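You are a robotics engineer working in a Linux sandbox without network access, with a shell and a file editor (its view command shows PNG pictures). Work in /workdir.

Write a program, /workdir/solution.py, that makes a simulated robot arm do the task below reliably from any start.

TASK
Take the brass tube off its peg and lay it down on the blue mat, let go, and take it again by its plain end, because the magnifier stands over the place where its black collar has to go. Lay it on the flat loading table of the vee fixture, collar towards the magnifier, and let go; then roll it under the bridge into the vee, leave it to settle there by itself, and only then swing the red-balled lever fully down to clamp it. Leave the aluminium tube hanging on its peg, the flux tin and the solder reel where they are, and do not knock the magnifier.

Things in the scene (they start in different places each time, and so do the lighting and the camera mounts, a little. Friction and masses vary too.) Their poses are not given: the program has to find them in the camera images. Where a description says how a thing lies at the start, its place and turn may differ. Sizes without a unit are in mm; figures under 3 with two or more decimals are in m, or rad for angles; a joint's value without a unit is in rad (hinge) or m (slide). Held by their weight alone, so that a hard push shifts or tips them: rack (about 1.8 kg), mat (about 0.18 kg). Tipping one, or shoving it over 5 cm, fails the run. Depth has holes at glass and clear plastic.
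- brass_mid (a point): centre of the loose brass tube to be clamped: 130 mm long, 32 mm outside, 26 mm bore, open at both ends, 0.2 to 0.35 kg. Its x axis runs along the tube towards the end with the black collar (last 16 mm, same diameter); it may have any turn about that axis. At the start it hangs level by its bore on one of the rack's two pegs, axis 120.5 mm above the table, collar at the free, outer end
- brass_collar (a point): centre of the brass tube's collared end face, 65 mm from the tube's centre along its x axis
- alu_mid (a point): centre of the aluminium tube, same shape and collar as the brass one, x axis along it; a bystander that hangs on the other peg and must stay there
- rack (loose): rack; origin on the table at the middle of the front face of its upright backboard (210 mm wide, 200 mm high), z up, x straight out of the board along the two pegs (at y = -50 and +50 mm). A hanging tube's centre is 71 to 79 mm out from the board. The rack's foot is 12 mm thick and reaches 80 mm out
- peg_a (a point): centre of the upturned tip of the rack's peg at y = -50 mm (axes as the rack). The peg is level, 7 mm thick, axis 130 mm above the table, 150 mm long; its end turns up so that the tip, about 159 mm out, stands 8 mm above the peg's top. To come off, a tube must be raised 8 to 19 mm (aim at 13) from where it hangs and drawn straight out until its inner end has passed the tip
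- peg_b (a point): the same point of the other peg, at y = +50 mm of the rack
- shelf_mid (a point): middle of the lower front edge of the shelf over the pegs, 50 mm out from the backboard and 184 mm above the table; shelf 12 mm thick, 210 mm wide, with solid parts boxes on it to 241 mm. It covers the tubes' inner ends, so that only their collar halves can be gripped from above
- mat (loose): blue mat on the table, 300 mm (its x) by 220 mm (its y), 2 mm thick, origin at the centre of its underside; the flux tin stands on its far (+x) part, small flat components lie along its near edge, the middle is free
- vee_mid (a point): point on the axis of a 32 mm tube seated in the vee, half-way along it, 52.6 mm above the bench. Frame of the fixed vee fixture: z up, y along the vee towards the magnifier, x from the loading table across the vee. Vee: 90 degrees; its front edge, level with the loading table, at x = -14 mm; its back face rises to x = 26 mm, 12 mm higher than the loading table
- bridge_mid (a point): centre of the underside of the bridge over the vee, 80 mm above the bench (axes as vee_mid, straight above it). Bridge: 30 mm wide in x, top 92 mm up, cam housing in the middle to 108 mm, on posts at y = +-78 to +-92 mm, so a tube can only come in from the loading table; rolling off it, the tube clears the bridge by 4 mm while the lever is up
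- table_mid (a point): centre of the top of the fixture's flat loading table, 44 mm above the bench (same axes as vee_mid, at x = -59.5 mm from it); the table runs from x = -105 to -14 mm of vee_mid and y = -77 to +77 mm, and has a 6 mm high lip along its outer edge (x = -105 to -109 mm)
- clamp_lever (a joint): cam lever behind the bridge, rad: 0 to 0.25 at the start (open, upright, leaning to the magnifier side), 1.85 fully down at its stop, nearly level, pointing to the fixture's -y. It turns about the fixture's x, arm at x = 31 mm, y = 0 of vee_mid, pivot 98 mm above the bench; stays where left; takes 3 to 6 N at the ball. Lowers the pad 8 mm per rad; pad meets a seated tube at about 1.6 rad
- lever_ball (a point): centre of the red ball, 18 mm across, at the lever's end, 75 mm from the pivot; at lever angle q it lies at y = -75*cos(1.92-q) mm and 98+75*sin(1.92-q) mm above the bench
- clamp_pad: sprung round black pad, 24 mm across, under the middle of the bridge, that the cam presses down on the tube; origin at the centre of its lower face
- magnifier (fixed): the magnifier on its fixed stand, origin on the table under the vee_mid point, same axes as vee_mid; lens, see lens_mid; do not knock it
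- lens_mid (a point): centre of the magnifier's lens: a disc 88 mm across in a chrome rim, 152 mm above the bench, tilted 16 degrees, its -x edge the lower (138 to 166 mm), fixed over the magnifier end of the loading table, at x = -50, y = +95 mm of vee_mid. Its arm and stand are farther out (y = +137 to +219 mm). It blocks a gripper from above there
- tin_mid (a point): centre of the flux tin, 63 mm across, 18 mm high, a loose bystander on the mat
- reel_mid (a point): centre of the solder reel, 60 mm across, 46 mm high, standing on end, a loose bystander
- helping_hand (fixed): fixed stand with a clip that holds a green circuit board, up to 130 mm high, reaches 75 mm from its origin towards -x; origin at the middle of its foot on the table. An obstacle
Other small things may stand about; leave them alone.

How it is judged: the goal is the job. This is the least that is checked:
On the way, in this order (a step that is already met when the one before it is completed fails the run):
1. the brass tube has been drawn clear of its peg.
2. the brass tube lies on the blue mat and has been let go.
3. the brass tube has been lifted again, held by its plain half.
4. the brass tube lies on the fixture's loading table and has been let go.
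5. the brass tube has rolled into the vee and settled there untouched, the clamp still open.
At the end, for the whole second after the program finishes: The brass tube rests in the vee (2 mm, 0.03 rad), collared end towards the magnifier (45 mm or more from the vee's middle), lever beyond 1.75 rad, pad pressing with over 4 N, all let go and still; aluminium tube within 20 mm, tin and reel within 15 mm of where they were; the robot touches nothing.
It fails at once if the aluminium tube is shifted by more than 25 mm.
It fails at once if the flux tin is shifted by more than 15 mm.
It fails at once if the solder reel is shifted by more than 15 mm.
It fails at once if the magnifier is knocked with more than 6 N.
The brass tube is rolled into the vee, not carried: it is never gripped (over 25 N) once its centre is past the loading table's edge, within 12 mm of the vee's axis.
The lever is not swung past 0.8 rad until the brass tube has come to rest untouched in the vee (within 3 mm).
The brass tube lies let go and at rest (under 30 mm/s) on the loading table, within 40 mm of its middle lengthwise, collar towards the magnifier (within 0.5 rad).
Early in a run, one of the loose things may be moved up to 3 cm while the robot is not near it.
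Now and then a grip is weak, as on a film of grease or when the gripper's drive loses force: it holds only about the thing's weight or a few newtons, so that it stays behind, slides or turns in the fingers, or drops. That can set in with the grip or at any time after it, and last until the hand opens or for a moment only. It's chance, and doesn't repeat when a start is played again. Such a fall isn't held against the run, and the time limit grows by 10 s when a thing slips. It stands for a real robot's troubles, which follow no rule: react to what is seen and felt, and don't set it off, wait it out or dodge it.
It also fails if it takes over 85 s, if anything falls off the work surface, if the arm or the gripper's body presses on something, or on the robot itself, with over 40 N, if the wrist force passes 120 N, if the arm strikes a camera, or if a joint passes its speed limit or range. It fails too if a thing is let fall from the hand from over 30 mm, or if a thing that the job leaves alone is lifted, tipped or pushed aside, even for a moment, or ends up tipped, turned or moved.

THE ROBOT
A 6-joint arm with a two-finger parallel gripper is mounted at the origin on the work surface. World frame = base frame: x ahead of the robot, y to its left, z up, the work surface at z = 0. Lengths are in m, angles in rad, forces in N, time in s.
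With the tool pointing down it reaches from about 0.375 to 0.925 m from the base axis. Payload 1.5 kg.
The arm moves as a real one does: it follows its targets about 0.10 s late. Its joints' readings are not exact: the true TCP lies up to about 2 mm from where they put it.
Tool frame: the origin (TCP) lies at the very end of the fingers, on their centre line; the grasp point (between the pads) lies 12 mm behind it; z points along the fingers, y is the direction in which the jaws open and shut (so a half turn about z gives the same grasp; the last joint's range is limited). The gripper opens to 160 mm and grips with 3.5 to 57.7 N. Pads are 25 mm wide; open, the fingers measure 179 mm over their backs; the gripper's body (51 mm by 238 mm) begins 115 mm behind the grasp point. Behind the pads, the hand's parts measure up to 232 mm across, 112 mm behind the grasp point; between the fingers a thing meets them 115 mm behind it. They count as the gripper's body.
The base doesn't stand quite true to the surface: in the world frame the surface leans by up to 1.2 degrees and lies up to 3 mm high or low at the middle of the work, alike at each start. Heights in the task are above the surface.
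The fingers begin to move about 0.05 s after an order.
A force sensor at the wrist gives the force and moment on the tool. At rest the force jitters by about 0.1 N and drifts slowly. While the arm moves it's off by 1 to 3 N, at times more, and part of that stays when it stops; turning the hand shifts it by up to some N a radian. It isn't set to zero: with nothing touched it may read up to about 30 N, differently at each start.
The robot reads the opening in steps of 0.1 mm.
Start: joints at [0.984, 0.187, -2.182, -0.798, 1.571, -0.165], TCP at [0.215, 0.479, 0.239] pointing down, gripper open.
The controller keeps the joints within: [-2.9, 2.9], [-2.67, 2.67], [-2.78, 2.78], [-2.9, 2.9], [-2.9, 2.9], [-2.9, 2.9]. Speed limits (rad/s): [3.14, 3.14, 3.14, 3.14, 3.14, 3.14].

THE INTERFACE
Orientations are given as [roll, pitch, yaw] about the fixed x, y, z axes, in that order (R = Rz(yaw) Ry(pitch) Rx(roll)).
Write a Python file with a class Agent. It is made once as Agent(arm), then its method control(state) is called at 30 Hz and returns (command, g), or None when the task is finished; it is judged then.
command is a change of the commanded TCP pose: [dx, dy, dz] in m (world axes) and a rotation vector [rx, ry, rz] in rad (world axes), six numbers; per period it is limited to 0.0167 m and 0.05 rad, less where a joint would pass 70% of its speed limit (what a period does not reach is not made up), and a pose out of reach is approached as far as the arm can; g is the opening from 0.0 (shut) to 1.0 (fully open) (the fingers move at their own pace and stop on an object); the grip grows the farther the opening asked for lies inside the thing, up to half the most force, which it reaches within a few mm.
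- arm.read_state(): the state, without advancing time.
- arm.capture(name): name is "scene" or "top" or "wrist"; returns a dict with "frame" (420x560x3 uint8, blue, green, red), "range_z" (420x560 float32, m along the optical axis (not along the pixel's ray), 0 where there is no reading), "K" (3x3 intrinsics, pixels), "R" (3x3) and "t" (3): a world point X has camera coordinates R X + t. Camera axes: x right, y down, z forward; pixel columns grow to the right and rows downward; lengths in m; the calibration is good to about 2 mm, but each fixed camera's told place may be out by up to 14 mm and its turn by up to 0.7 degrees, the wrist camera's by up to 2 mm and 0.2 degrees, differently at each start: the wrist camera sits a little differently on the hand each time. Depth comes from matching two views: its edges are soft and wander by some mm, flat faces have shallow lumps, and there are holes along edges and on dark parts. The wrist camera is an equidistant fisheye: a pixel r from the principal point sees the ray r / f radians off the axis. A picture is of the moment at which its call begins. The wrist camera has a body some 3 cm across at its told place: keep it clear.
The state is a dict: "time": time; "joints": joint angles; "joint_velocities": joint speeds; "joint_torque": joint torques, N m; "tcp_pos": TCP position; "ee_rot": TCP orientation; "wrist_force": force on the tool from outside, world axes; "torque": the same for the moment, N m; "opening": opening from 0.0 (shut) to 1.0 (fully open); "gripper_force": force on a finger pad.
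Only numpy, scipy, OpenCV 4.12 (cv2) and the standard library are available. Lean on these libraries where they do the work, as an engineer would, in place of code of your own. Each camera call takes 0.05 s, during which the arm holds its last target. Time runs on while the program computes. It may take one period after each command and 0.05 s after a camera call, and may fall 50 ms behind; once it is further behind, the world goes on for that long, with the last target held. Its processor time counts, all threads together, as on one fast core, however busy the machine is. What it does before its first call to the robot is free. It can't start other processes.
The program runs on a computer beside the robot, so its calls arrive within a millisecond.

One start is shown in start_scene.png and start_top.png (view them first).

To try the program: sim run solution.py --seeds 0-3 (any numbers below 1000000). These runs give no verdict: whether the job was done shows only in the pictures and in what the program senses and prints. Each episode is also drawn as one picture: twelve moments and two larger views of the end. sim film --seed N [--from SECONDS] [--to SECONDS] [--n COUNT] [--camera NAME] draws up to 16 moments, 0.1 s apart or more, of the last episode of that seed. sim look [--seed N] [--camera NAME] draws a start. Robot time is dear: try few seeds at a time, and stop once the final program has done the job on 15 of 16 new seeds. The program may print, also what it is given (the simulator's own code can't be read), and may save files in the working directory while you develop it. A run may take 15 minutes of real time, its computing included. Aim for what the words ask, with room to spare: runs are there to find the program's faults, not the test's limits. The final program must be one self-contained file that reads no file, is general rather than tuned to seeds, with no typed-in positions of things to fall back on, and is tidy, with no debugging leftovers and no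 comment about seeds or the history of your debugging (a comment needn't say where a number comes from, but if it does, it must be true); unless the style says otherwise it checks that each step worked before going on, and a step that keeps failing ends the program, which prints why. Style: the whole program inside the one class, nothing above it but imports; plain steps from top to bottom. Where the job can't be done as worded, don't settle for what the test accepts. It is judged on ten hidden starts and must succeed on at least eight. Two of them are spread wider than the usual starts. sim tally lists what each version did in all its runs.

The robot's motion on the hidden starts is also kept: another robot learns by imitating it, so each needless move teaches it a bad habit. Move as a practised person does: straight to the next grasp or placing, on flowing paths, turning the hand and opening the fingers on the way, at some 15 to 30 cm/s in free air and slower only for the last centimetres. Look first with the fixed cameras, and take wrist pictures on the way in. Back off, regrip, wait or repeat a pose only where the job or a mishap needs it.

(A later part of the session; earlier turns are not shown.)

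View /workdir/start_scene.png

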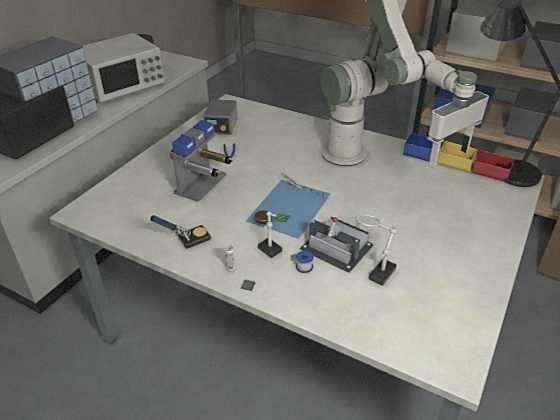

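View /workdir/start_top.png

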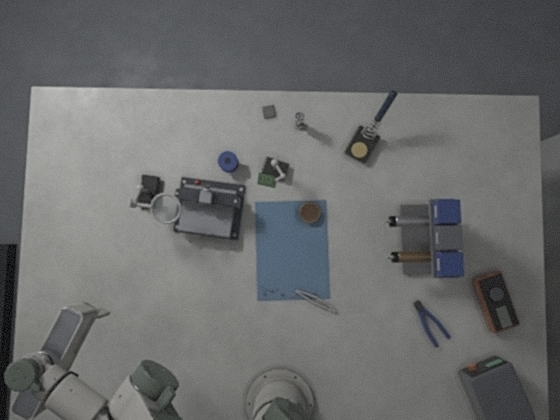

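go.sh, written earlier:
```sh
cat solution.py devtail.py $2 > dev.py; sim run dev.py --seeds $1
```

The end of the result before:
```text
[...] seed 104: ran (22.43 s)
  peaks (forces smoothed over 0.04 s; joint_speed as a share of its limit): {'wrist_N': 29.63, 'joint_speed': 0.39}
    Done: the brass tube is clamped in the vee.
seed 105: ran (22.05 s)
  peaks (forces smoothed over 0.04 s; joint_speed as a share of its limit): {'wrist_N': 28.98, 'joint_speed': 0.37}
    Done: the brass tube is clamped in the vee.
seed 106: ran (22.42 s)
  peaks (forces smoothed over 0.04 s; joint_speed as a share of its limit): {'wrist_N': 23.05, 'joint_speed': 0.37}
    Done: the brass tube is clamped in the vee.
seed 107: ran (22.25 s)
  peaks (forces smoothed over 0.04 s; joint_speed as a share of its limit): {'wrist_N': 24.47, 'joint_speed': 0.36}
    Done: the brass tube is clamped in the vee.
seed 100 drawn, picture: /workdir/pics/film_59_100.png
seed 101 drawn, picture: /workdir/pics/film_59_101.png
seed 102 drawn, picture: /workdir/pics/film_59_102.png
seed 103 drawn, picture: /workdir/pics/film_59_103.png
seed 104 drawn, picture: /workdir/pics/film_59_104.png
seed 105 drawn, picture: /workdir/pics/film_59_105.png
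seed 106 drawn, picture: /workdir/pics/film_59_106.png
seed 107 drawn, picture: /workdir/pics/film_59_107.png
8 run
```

```bash
cd /workdir && sim run solution.py --seeds 108-115 2>&1 | tail -120
```

```text
seed 108: ran (26.85 s)
  peaks (forces smoothed over 0.04 s; joint_speed as a share of its limit): {'wrist_N': 23.42, 'joint_speed': 0.4}
  printed:
    The grip at the peg did not hold.
    Done: the brass tube is clamped in the vee.
seed 109: ran (23.62 s)
  peaks (forces smoothed over 0.04 s; joint_speed as a share of its limit): {'wrist_N': 25.18, 'joint_speed': 0.36}
  printed:
    Done: the brass tube is clamped in the vee.
seed 110: ran (22.47 s)
  peaks (forces smoothed over 0.04 s; joint_speed as a share of its limit): {'wrist_N': 26.02, 'joint_speed': 0.37}
  printed:
    Done: the brass tube is clamped in the vee.
seed 111: ran (22.32 s)
  peaks (forces smoothed over 0.04 s; joint_speed as a share of its limit): {'wrist_N': 28.38, 'joint_speed': 0.4}
  printed:
    Done: the brass tube is clamped in the vee.
seed 112: ran (24.57 s, 0.11 s of it while the program computed)
  peaks (forces smoothed over 0.04 s; joint_speed as a share of its limit): {'wrist_N': 26.45, 'joint_speed': 0.37}
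  printed:
    The grip at the peg did not hold.
    Done: the brass tube is clamped in the vee.
seed 113: ran (22.54 s, 0.09 s of it while the program computed)
  peaks (forces smoothed over 0.04 s; joint_speed as a share of its limit): {'wrist_N': 25.18, 'joint_speed': 0.43}
  printed:
    Done: the brass tube is clamped in the vee.
seed 114: ran (22.63 s)
  peaks (forces smoothed over 0.04 s; joint_speed as a share of its limit): {'wrist_N': 29.92, 'joint_speed': 0.41}
  printed:
    Done: the brass tube is clamped in the vee.
seed 115: ran (23.22 s, 0.06 s of it while the program computed)
  peaks (forces smoothed over 0.04 s; joint_speed as a share of its limit): {'wrist_N': 23.07, 'joint_speed': 0.36}
  printed:
    Done: the brass tube is clamped in the vee.
seed 108 drawn, picture: /workdir/pics/film_67_108.png
seed 109 drawn, picture: /workdir/pics/film_67_109.png
seed 110 drawn, picture: /workdir/pics/film_67_110.png
seed 111 drawn, picture: /workdir/pics/film_67_111.png
seed 112 drawn, picture: /workdir/pics/film_67_112.png
seed 113 drawn, picture: /workdir/pics/film_67_113.png
seed 114 drawn, picture: /workdir/pics/film_67_114.png
seed 115 drawn, picture: /workdir/pics/film_67_115.png
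8 run
```

View /workdir/pics/film_67_108.png

```bash
cd /workdir && sim tally | tail -30; python3 -c "
import cv2
print(cv2.imread('pics/film_67_108.png').shape)"
```

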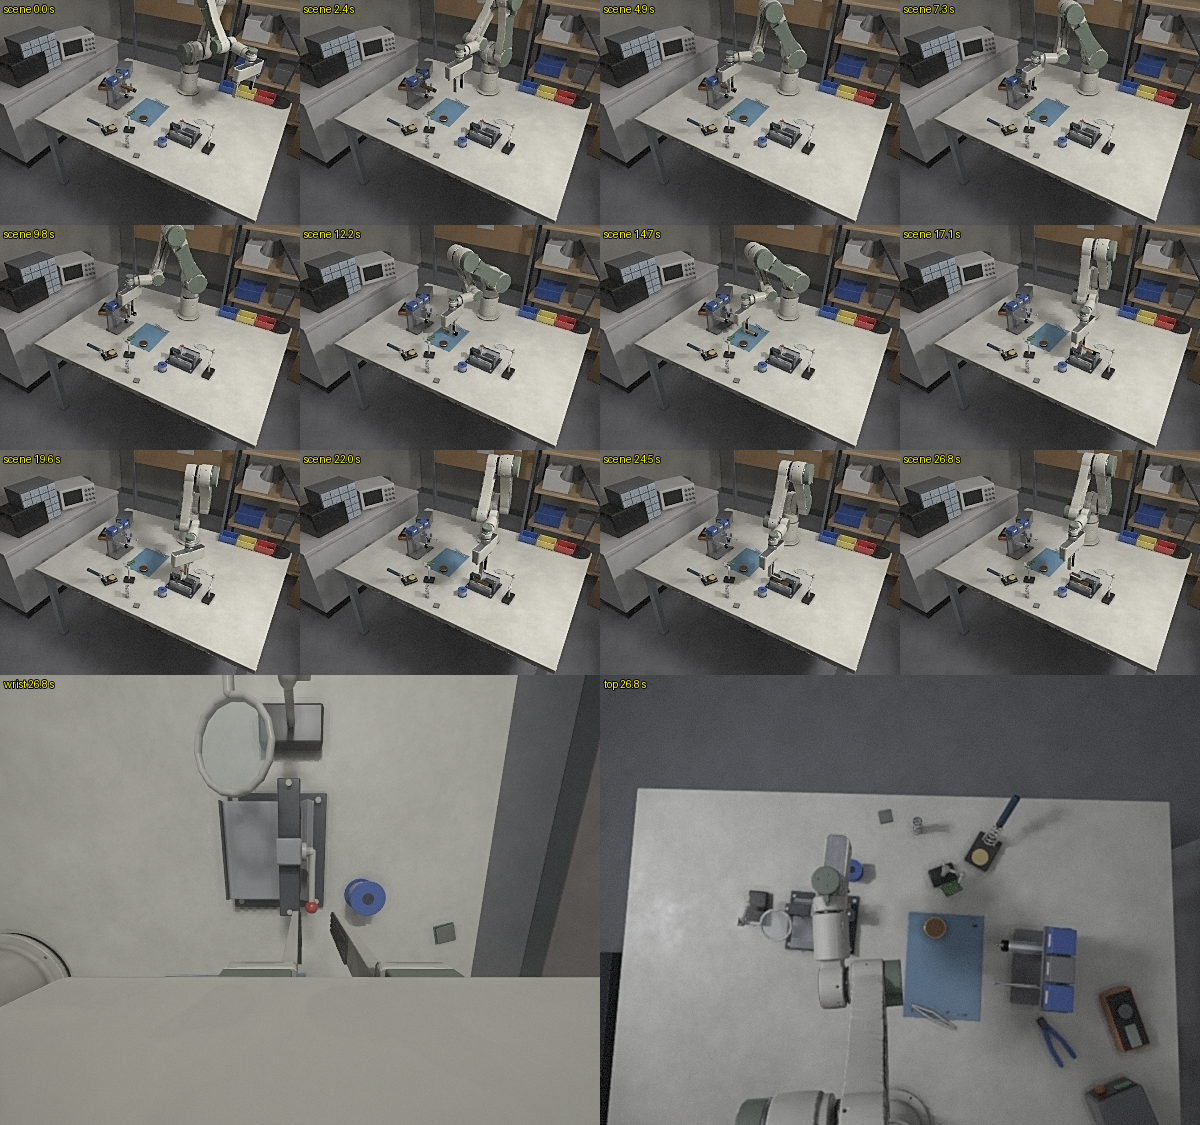

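```text
versions 1-2: 14 runs
version 3, dev.py: 1 runs, on seeds 1; peak wrist force 18 N, highest fall 0 mm, largest shift of a thing to be left alone 21 mm
version 4, dev.py: 1 runs, on seeds 1; peak wrist force 30 N, highest fall 1 mm, largest shift of a thing to be left alone 2 mm
version 5, dev.py: 1 runs, on seeds 1; peak wrist force 30 N, highest fall 1 mm, largest shift of a thing to be left alone 2 mm
version 6, dev.py: 4 runs, on seeds 0-3; peak wrist force 37 N, highest fall 1 mm, largest shift of a thing to be left alone 0 mm
version 7, dev.py: 8 runs, on seeds 0,4-10; peak wrist force 29 N, highest fall 2 mm, largest shift of a thing to be left alone 0 mm
version 8, dev.py: 2 runs, on seeds 9-10; peak wrist force 24 N, highest fall 0 mm, largest shift of a thing to be left alone 16 mm
version 9, dev.py: 4 runs, on seeds 6,11-13; peak wrist force 25 N, highest fall 1 mm, largest shift of a thing to be left alone 0 mm
version 10, dev.py: 4 runs, on seeds 14-17; peak wrist force 37 N, highest fall 37 mm, largest shift of a thing to be left alone 0 mm
version 11, dev.py: 4 runs, on seeds 6,15,17-18; peak wrist force 26 N, highest fall 1 mm, largest shift of a thing to be left alone 0 mm
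version 12, dev.py: 4 runs, on seeds 19-22; peak wrist force 24 N, highest fall 90 mm, largest shift of a thing to be left alone 0 mm
version 13, dev.py: 4 runs, on seeds 23-26; peak wrist force 29 N, highest fall 75 mm, largest shift of a thing to be left alone 0 mm
version 14, solution.py as it stands: 16 runs, on seeds 100-115; peak wrist force 30 N, highest fall 2 mm, largest shift of a thing to be left alone 0 mm
(1125, 1200, 3)
```

```bash
cd /workdir && python3 -c "
import cv2,glob,numpy as np
fs=[f'pics/film_59_{s}.png' for s in range(100,108)]+[f'pics/film_67_{s}.png' for s in range(108,116)]
A=[];B=[]
for f in fs:
    im=cv2.imread(f)
    a=im[675:975,130:430].copy(); cv2.putText(a,f[-7:-4],(5,290),0,0.7,(0,0,255),2);A.append(a)
    b=cv2.resize(im[450:675,900:1200][40:170,70:250],None,fx=2.2,fy=2.2,interpolation=cv2.INTER_CUBIC); cv2.putText(b,f[-7:-4],(5,20),0,0.7,(0,0,255),2);B.append(b)
g=lambda L:np.vstack([np.hstack(L[i:i+4]) for i in range(0,16,4)])
cv2.imwrite('pics/endA.png',g(A));cv2.imwrite('pics/endB.png',g(B))"; sim film --seed 115 --from 21 --to 23.2 --n 2 --camera scene
```

View /workdir/pics/endA.png

View /workdir/pics/endB.png

```text
picture: /workdir/pics/part_3_115.png
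```

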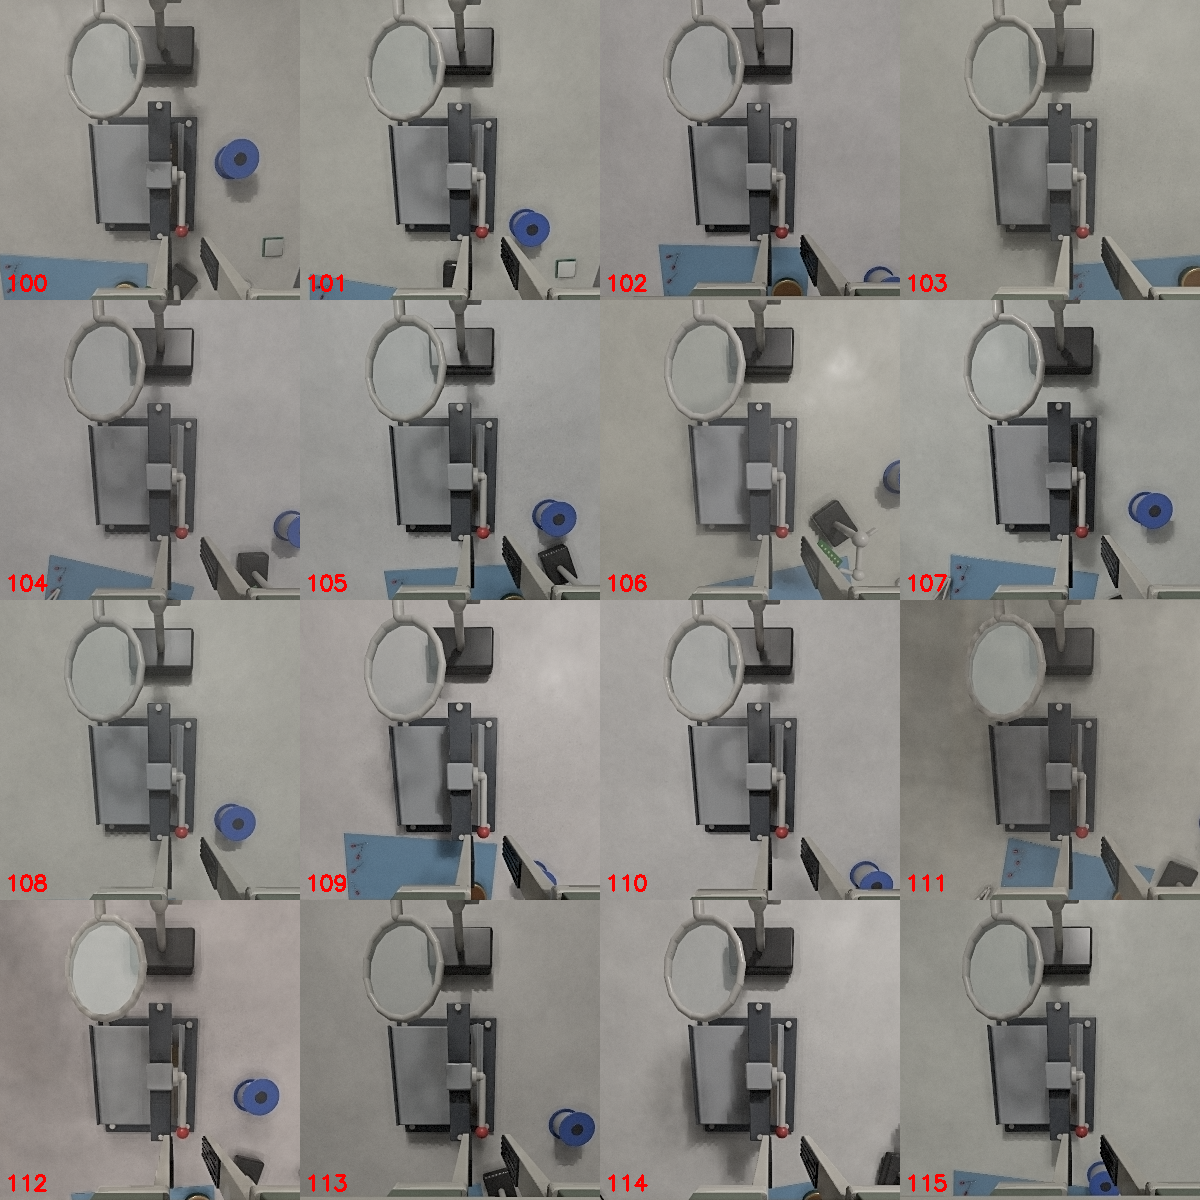

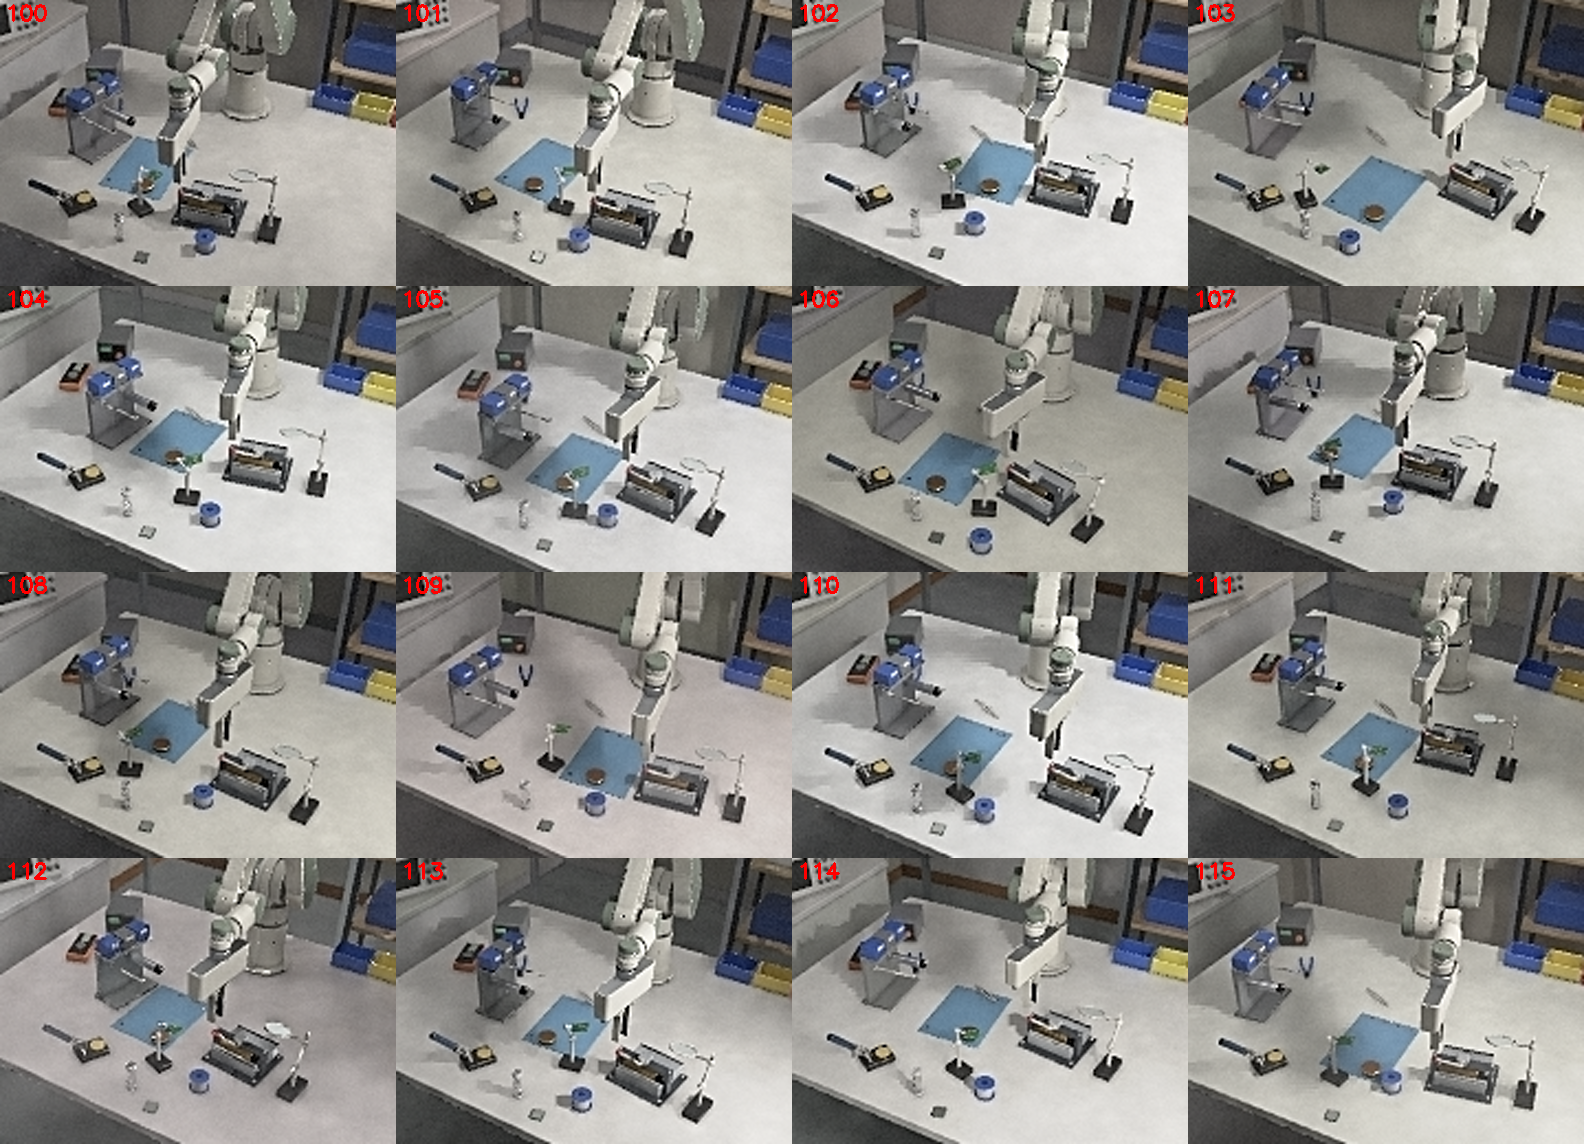

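```bash
cd /workdir && ls -ltr d/ | tail -50; ls -tr pics | grep film; cat show.py go.sh; ls tok; cat fault.py
```

```text
total 307504
-rw-r--r-- 1 agent agent  6587925 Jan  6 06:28 cap_1799216900920.pkl
-rw-r--r-- 1 agent agent  6587925 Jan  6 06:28 cap_1799216901013.pkl
-rw-r--r-- 1 agent agent  6587925 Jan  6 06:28 cap_1799216919891.pkl
-rw-r--r-- 1 agent agent  6587925 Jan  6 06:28 cap_1799216920070.pkl
-rw-r--r-- 1 agent agent  6587925 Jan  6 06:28 cap_1799216920096.pkl
-rw-r--r-- 1 agent agent  6587925 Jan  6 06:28 cap_1799216920408.pkl
-rw-r--r-- 1 agent agent  6587925 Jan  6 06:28 cap_1799216928187.pkl
-rw-r--r-- 1 agent agent  6587925 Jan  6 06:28 cap_1799216928784.pkl
-rw-r--r-- 1 agent agent  6587925 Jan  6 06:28 cap_1799216929024.pkl
-rw-r--r-- 1 agent agent  6587925 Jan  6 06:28 cap_1799216930484.pkl
-rw-r--r-- 1 agent agent  6587925 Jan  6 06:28 cap_1799216935923.pkl
-rw-r--r-- 1 agent agent  6587925 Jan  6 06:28 cap_1799216936920.pkl
-rw-r--r-- 1 agent agent 14898451 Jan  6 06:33 c2_1799217198634.pkl
-rw-r--r-- 1 agent agent 14904101 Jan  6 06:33 c2_1799217199188.pkl
-rw-r--r-- 1 agent agent 24709445 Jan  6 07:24 pic_220288763.pkl.000
-rw-r--r-- 1 agent agent 18120341 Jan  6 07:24 pic_220288763.pkl.015
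-rw-r--r-- 1 agent agent   756955 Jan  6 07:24 run_220288763.pkl
-rw-r--r-- 1 agent agent 24709445 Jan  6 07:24 pic_220298151.pkl.000
-rw-r--r-- 1 agent agent 24709441 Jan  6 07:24 pic_220298151.pkl.015
-rw-r--r-- 1 agent agent  1647590 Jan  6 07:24 pic_220298151.pkl.030
-rw-r--r-- 1 agent agent   838668 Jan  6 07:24 run_220298151.pkl
-rw-r--r-- 1 agent agent 24709445 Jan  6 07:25 pic_220304793.pkl.000
-rw-r--r-- 1 agent agent 24709445 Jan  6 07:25 pic_220304793.pkl.015
-rw-r--r-- 1 agent agent 11531241 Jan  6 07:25 pic_220304793.pkl.030
-rw-r--r-- 1 agent agent   969332 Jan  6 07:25 run_220304793.pkl
-rw-r--r-- 1 agent agent 24709445 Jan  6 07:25 pic_220323638.pkl.000
-rw-r--r-- 1 agent agent 23062166 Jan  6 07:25 pic_220323638.pkl.015
-rw-r--r-- 1 agent agent   785400 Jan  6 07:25 run_220323638.pkl
film_14_1.png
film_14_7.png
film_15_1.png
film_16_1.png
film_17_1.png
film_21_0.png
film_21_1.png
film_21_2.png
film_21_3.png
film_29_0.png
film_29_4.png
film_29_5.png
film_29_6.png
film_29_7.png
film_29_8.png
film_29_9.png
film_29_10.png
film_31_9.png
film_31_10.png
film_35_6.png
film_35_11.png
film_35_12.png
film_35_13.png
film_39_14.png
film_39_15.png
film_39_16.png
film_39_17.png
film_43_6.png
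film_43_15.png
film_43_17.png
film_43_18.png
film_47_19.png
film_47_20.png
film_47_21.png
film_47_22.png
film_51_23.png
film_51_24.png
film_51_25.png
film_51_26.png
film_59_100.png
film_59_101.png
film_59_102.png
film_59_103.png
film_59_104.png
film_59_105.png
film_59_106.png
film_59_107.png
film_67_108.png
film_67_109.png
film_67_110.png
film_67_111.png
film_67_112.png
film_67_113.png
film_67_114.png
film_67_115.png
import sys
from u import *
np.set_printoptions(precision=4,suppress=True,linewidth=190)
f=sorted(glob.glob('d/run_*%s*.pkl'%(sys.argv[2] if len(sys.argv)>2 else '')))[-1];d=load(f)
m=sys.argv[1]
if m=='ev':
    for e in d['ev']: print('%.2f'%e[0],e[1],e[2],e[3])
if m=='log':
    a,b,k=float(sys.argv[3]),float(sys.argv[4]),int(sys.argv[5]);f0=d['log'][0]['wrist_force']
    for l in d['log'][::k]:
        if a<=l['time']<=b:
            p=(l['tcp_pos']-d['origin'])@d['level']
            print('%.2f'%l['time'],np.round(p*1000,1),np.round((l['sent'][:3]-p)*1000,1),np.round(l['wrist_force']-f0,1),np.round(l['torque'],2),'%.1f %.0f'%(l['opening']*160,l['gripper_force']),l['w'][-40:])
if m=='pic':
    ix=[int(i) for i in sys.argv[3].split(',')];ims=[]
    for i in ix:
        im=d['pics'][i][2]['frame'].copy();cv2.putText(im,'%d %.2f'%(i,d['pics'][i][1]['time']),(5,410),0,.7,(0,255,255),2);ims.append(im)
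    while len(ims)%3: ims.append(ims[0]*0)
    cv2.imwrite('pics/m.png',np.vstack([np.hstack(ims[i:i+3]) for i in range(0,len(ims),3)]))
cat solution.py devtail.py $2 > dev.py; sim run dev.py --seeds $1
import os,glob as _g
def _init(s,arm,_o=Agent.__init__):
    _o(s,arm);s.t0=None;s.over=False
    for f in sorted(_g.glob('/workdir/tok/*')):
        try: os.remove(f)
        except OSError: continue
        p=os.path.basename(f).split('+');s.FAULT=(p[0],float(p[1]),p[2]);print('FAULT',s.FAULT);break
def inject(s,r,st,w):
    name,delay,mode=s.FAULT
    if s.over or name not in s.marks or st['time']<s.marks[name]+delay: return r
    if s.t0 is None: s.t0=st['time'];print('inject at %.2f'%s.t0)
    if r[1]*.16>.025 or mode=='moment' and st['time']>s.t0+.3 or mode=='drop' and st['time']>s.t0+.4: s.over=True;return r
    return r[0],(.040 if mode=='drop' else .0172 if name=='swing' else .0318)/.16
Agent.__init__=_init;Agent.inject=inject
_ft=Agent.find_tube
def find_tube(s,view,guess=None,**k):
    if s.FAULT and s.FAULT[1]==0.31 and view['name']=='wrist' and guess is None: return None
    return _ft(s,view,guess,**k)
Agent.find_tube=find_tube
```

View /workdir/pics/film_31_9.png

View /workdir/pics/film_31_10.png

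```bash
cd /workdir && for j in $(grep -l "film_31_9" /tmp/bash_jobs.*/*/stdout 2>/dev/null); do echo == $j; head -60 $j | cut -c1-200; done | head -150; grep -n "def take_off_peg" -A130 solution.py
```

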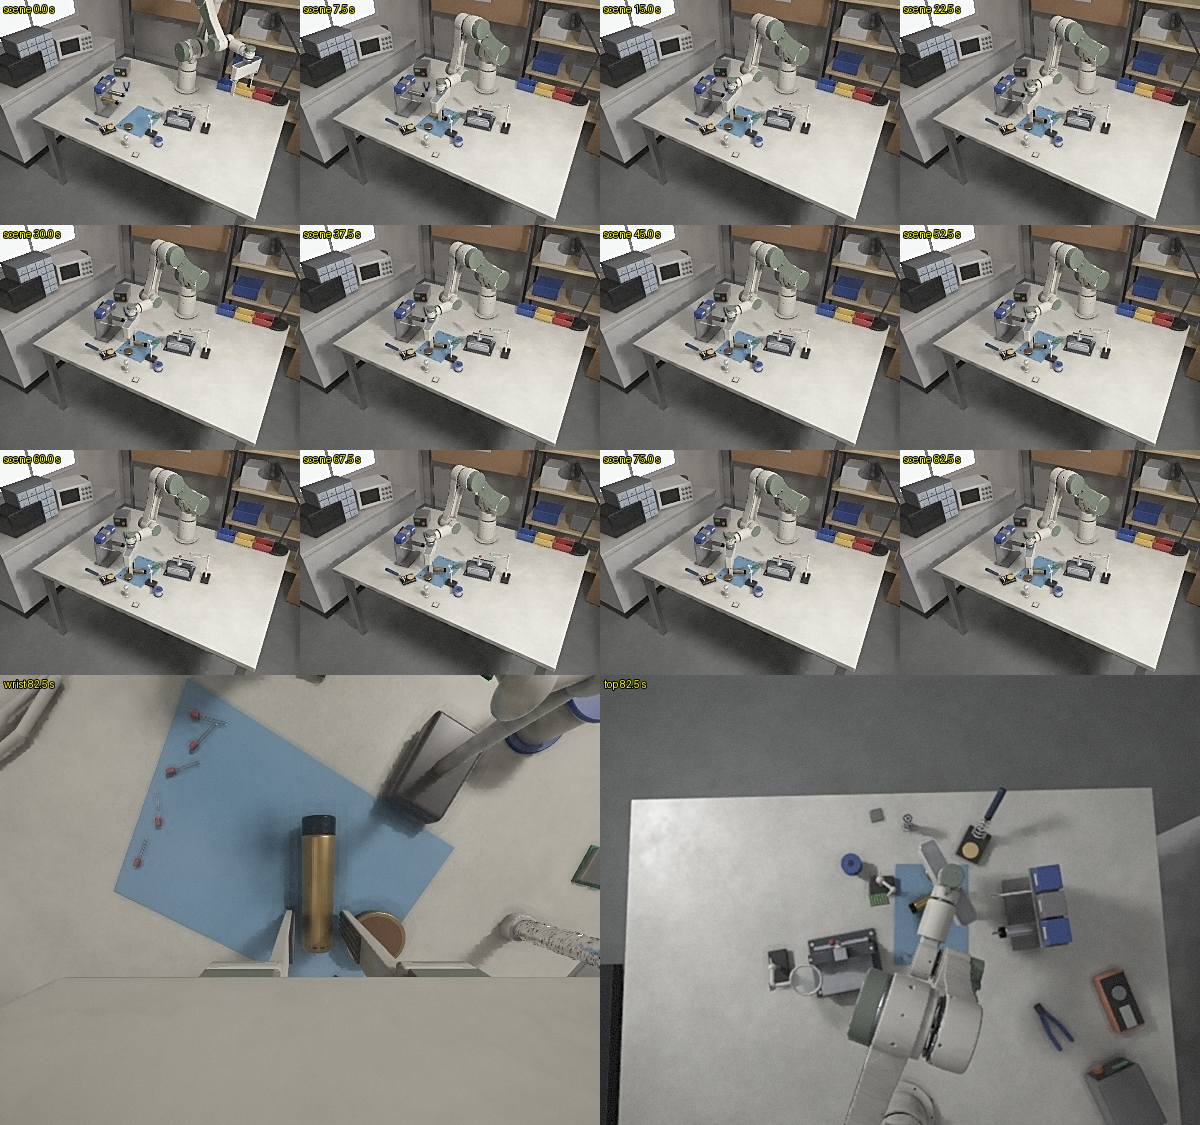

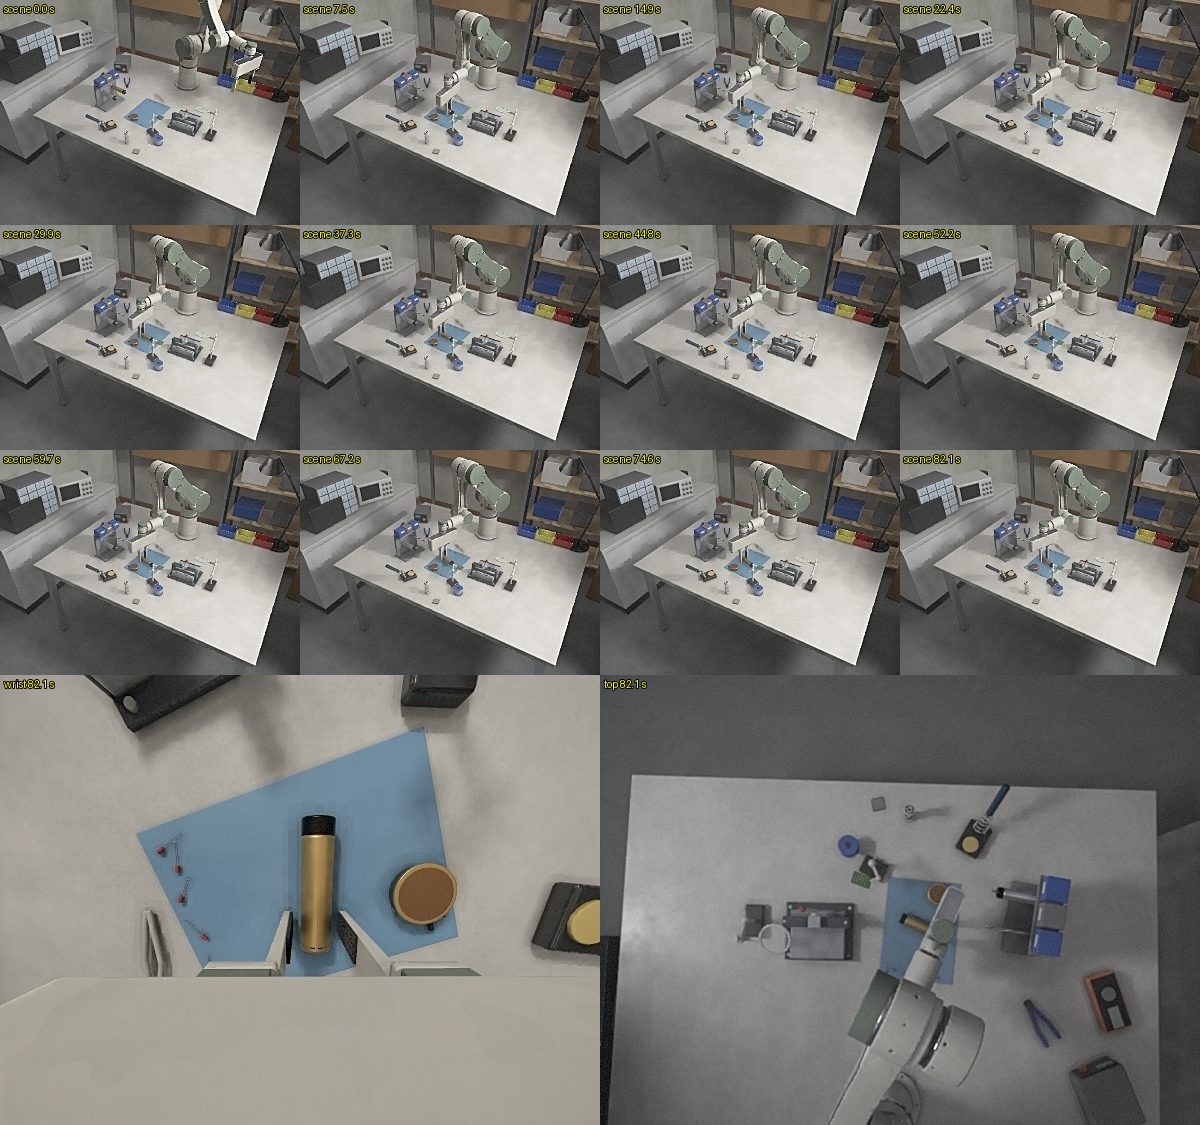

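```text
95:    def take_off_peg(self, tube):
96-        """Grip the collar half, raise the tube and draw it straight off the peg."""
97-        peg = None
98-        for _ in range(self.TRIES):
99-            tube = yield from self.reach_for(tube, self.COLLAR_GRIP, 0.060)
100-            peg = np.r_[tube[:4], 0] if peg is None else peg
101-            if (yield from self.grip_tube()) and (yield from self.draw_out(peg)):
102-                return
103-            print("The grip at the peg did not hold.")
104-            yield from self.settle()
105-            self.see_held()
106-            if self.held is not None:
107-                tube = self.held_pose()
108-                out = self.local(peg, tube[:3])[0]
109-                if out > 0.140 or abs(tube[4]) > 0.5:    # it has as good as left the peg
110-                    yield from self.move(self.along(self.goal, max(self.DRAW - out, 0.02)), self.NEAR)
111-                    return
112-                yield from self.hang_back(peg, out)
113-            yield from self.let_go(0.060)
114-            tube = self.find_tube(self.look("wrist"), peg)
115-            if tube is not None and np.linalg.norm((self.grip_pose(tube, self.COLLAR_GRIP) - self.goal)[:3]) < 0.012:
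116-                continue    # it hangs between the fingers
117-            above = self.grip_pose(peg, self.COLLAR_GRIP + 0.010, 0.060)
118-            yield from self.move([*self.goal[:2], *above[2:]], self.NEAR)
119-            yield from self.move(above, self.NEAR)
120-            tube = yield from self.search()
121-            if tube[2] < 0.08:    # it fell off
122-                return
123-        raise RuntimeError("the tube could not be drawn off its peg")
124-
125-    def lay_on_mat(self):
126-        """Lay the tube on a free part of the mat and let go; returns where it lies."""
127-        if self.held is not None:
128-            view = yield from self.glance()
129-            self.see_held(view)
130-            self.add_to_map(view)
131-        for _ in range(self.TRIES):
132-            yield from self.put_on_mat()
133-            tube = yield from self.release()
134-            if self.is_on_mat(tube):
135-                return tube
136-            print("The tube does not lie on the mat.")
137-            yield from self.pick_up(tube, 0.0)
138-        raise RuntimeError("the tube could not be laid on the mat")
139-
140-    def load_fixture(self, tube):
141-        """Take the tube by its plain half and lay it on the loading table; returns where it lies."""
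142-        for _ in range(self.TRIES + 1):
143-            yield from self.pick_up(tube, self.PLAIN_GRIP)
144-            if self.held is not None and not (yield from self.put_on_table()):
145-                print("The grip on the plain half did not hold.")
146-                yield from self.put_on_mat()
147-            tube = yield from self.release()
148-            x, y, z = self.local(self.fixture, tube[:3])
149-            skew = self.wrap(tube[3] - self.fixture[3] - np.pi / 2)
150-            if -0.095 < x < -0.020 and abs(y) < 0.010 and abs(skew) < 0.10 \
151-                    and abs(z - self.TABLE_TOP - self.RADIUS) < 0.006:
152-                return tube
153-        raise RuntimeError("the tube could not be laid square on the loading table")
154-
155-    def roll_into_vee(self, tube):
156-        """Push the tube at its middle with the shut fingers until it rolls off the table.
157-
158-        The hand is turned so that its body passes beside the lever's ball; a corner of the
159-        fingers then leads. Returns the ball's place once the tube is seen to lie seated.
160-        """
161-        turn, lead, side = np.pi / 2 - 0.5, 0.0143, 0.0064
162-        x, y, _ = self.local(self.fixture, tube[:3])
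163-        for attempt in range(self.TRIES):
164-            behind = x - self.RADIUS - lead - 0.008
165-            yield from self.move(self.at_fixture(behind, y - side, 0.089, turn), self.NEAR)
166-            self.opening = 0.001
167-            yield from self.move(self.at_fixture(behind, y - side, 0.055, turn), self.NEAR)
168-            yield from self.follow(0.08)
169-            self.zero_force()
170-            end = -0.010 + 0.002 * attempt - self.RADIUS - lead
171-            yield from self.move(self.at_fixture(end, y - side, 0.055, turn), self.SLOW, limit=15)
172-            yield from self.follow(0.15, limit=15)
173-            yield from self.move(self.at_fixture(-0.060, y - side, 0.10, turn), self.NEAR)
174-            self.opening = 0.040
175-            yield from self.move(self.at_fixture(-0.055, 0.0, 0.195, np.pi / 2), self.NEAR)
176-            view = yield from self.glance()
177-            self.update_fixture(view)
178-            x = self.tube_before_bridge(view)
179-            if x > -0.008:
180-                return self.find_ball(view)
181-            print("The tube has not rolled into the vee.")
182-        raise RuntimeError("the tube does not settle in the vee")
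183-
184-    def clamp(self, ball):
185-        """Take the lever by its ball and swing it down to its stop."""
186-        for _ in range(self.TRIES):
187-            self.opening = 0.040
188-            ball = (ball + self.ball_at(self.lever_angle(ball))) / 2
189-            above = self.along(self.ball_grip(ball), 0, 0.032)
190-            if above[2] > self.goal[2] + 0.015:
191-                yield from self.move([*self.goal[:2], *above[2:]], self.NEAR)
192-            yield from self.move(above, self.CARRY)
193-            yield from self.move(self.ball_grip(ball), self.SLOW)
194-            yield from self.settle()
195-            self.zero_force()
196-            if (yield from self.close_on(0.017)):
197-                yield from self.swing(self.lever_angle(ball))
198-            yield from self.let_go(0.032)
199-            yield from self.move(self.along(self.goal, 0, 0.065), self.NEAR)
200-            yield from self.settle()
201-            ball = self.find_ball(self.look("wrist"))
202-            if self.lever_angle(ball) > 1.79:
203-                return
204-            print("The lever is not fully down.")
205-        raise RuntimeError("the lever could not be swung fully down")
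206-
207-    # ------------------------------------------------------------------ parts of the steps
208-
209-    def reach_for(self, tube, grip, opening):
210-        """Bring the open fingers round the tube, correcting from a wrist picture on the way in."""
211-        self.opening = opening
212-        if np.linalg.norm((self.grip_pose(tube, grip) - self.goal)[:3]) > 0.012:
213-            yield from self.move(self.grip_pose(tube, grip, 0.032), self.NEAR)
214-            seen = self.find_tube((yield from self.glance()), tube)
215-            if seen is not None and np.linalg.norm((seen - tube)[:2]) > 0.006:
216-                yield from self.move(self.grip_pose(seen, grip, 0.032), self.NEAR)
217-            tube = tube if seen is None else seen
218-        self.zero_force()
219-        yield from self.move(self.grip_pose(tube, grip), self.SLOW * 1.3, limit=15)
220-        yield from self.settle(limit=15)
221-        if np.linalg.norm(self.force()) < 3:
222-            self.sent = self.hand()[:3]    # at rest and free: the hand is where it was sent
223-        self.held = self.in_hand(tube, self.hand())
224-        return tube
225-
```

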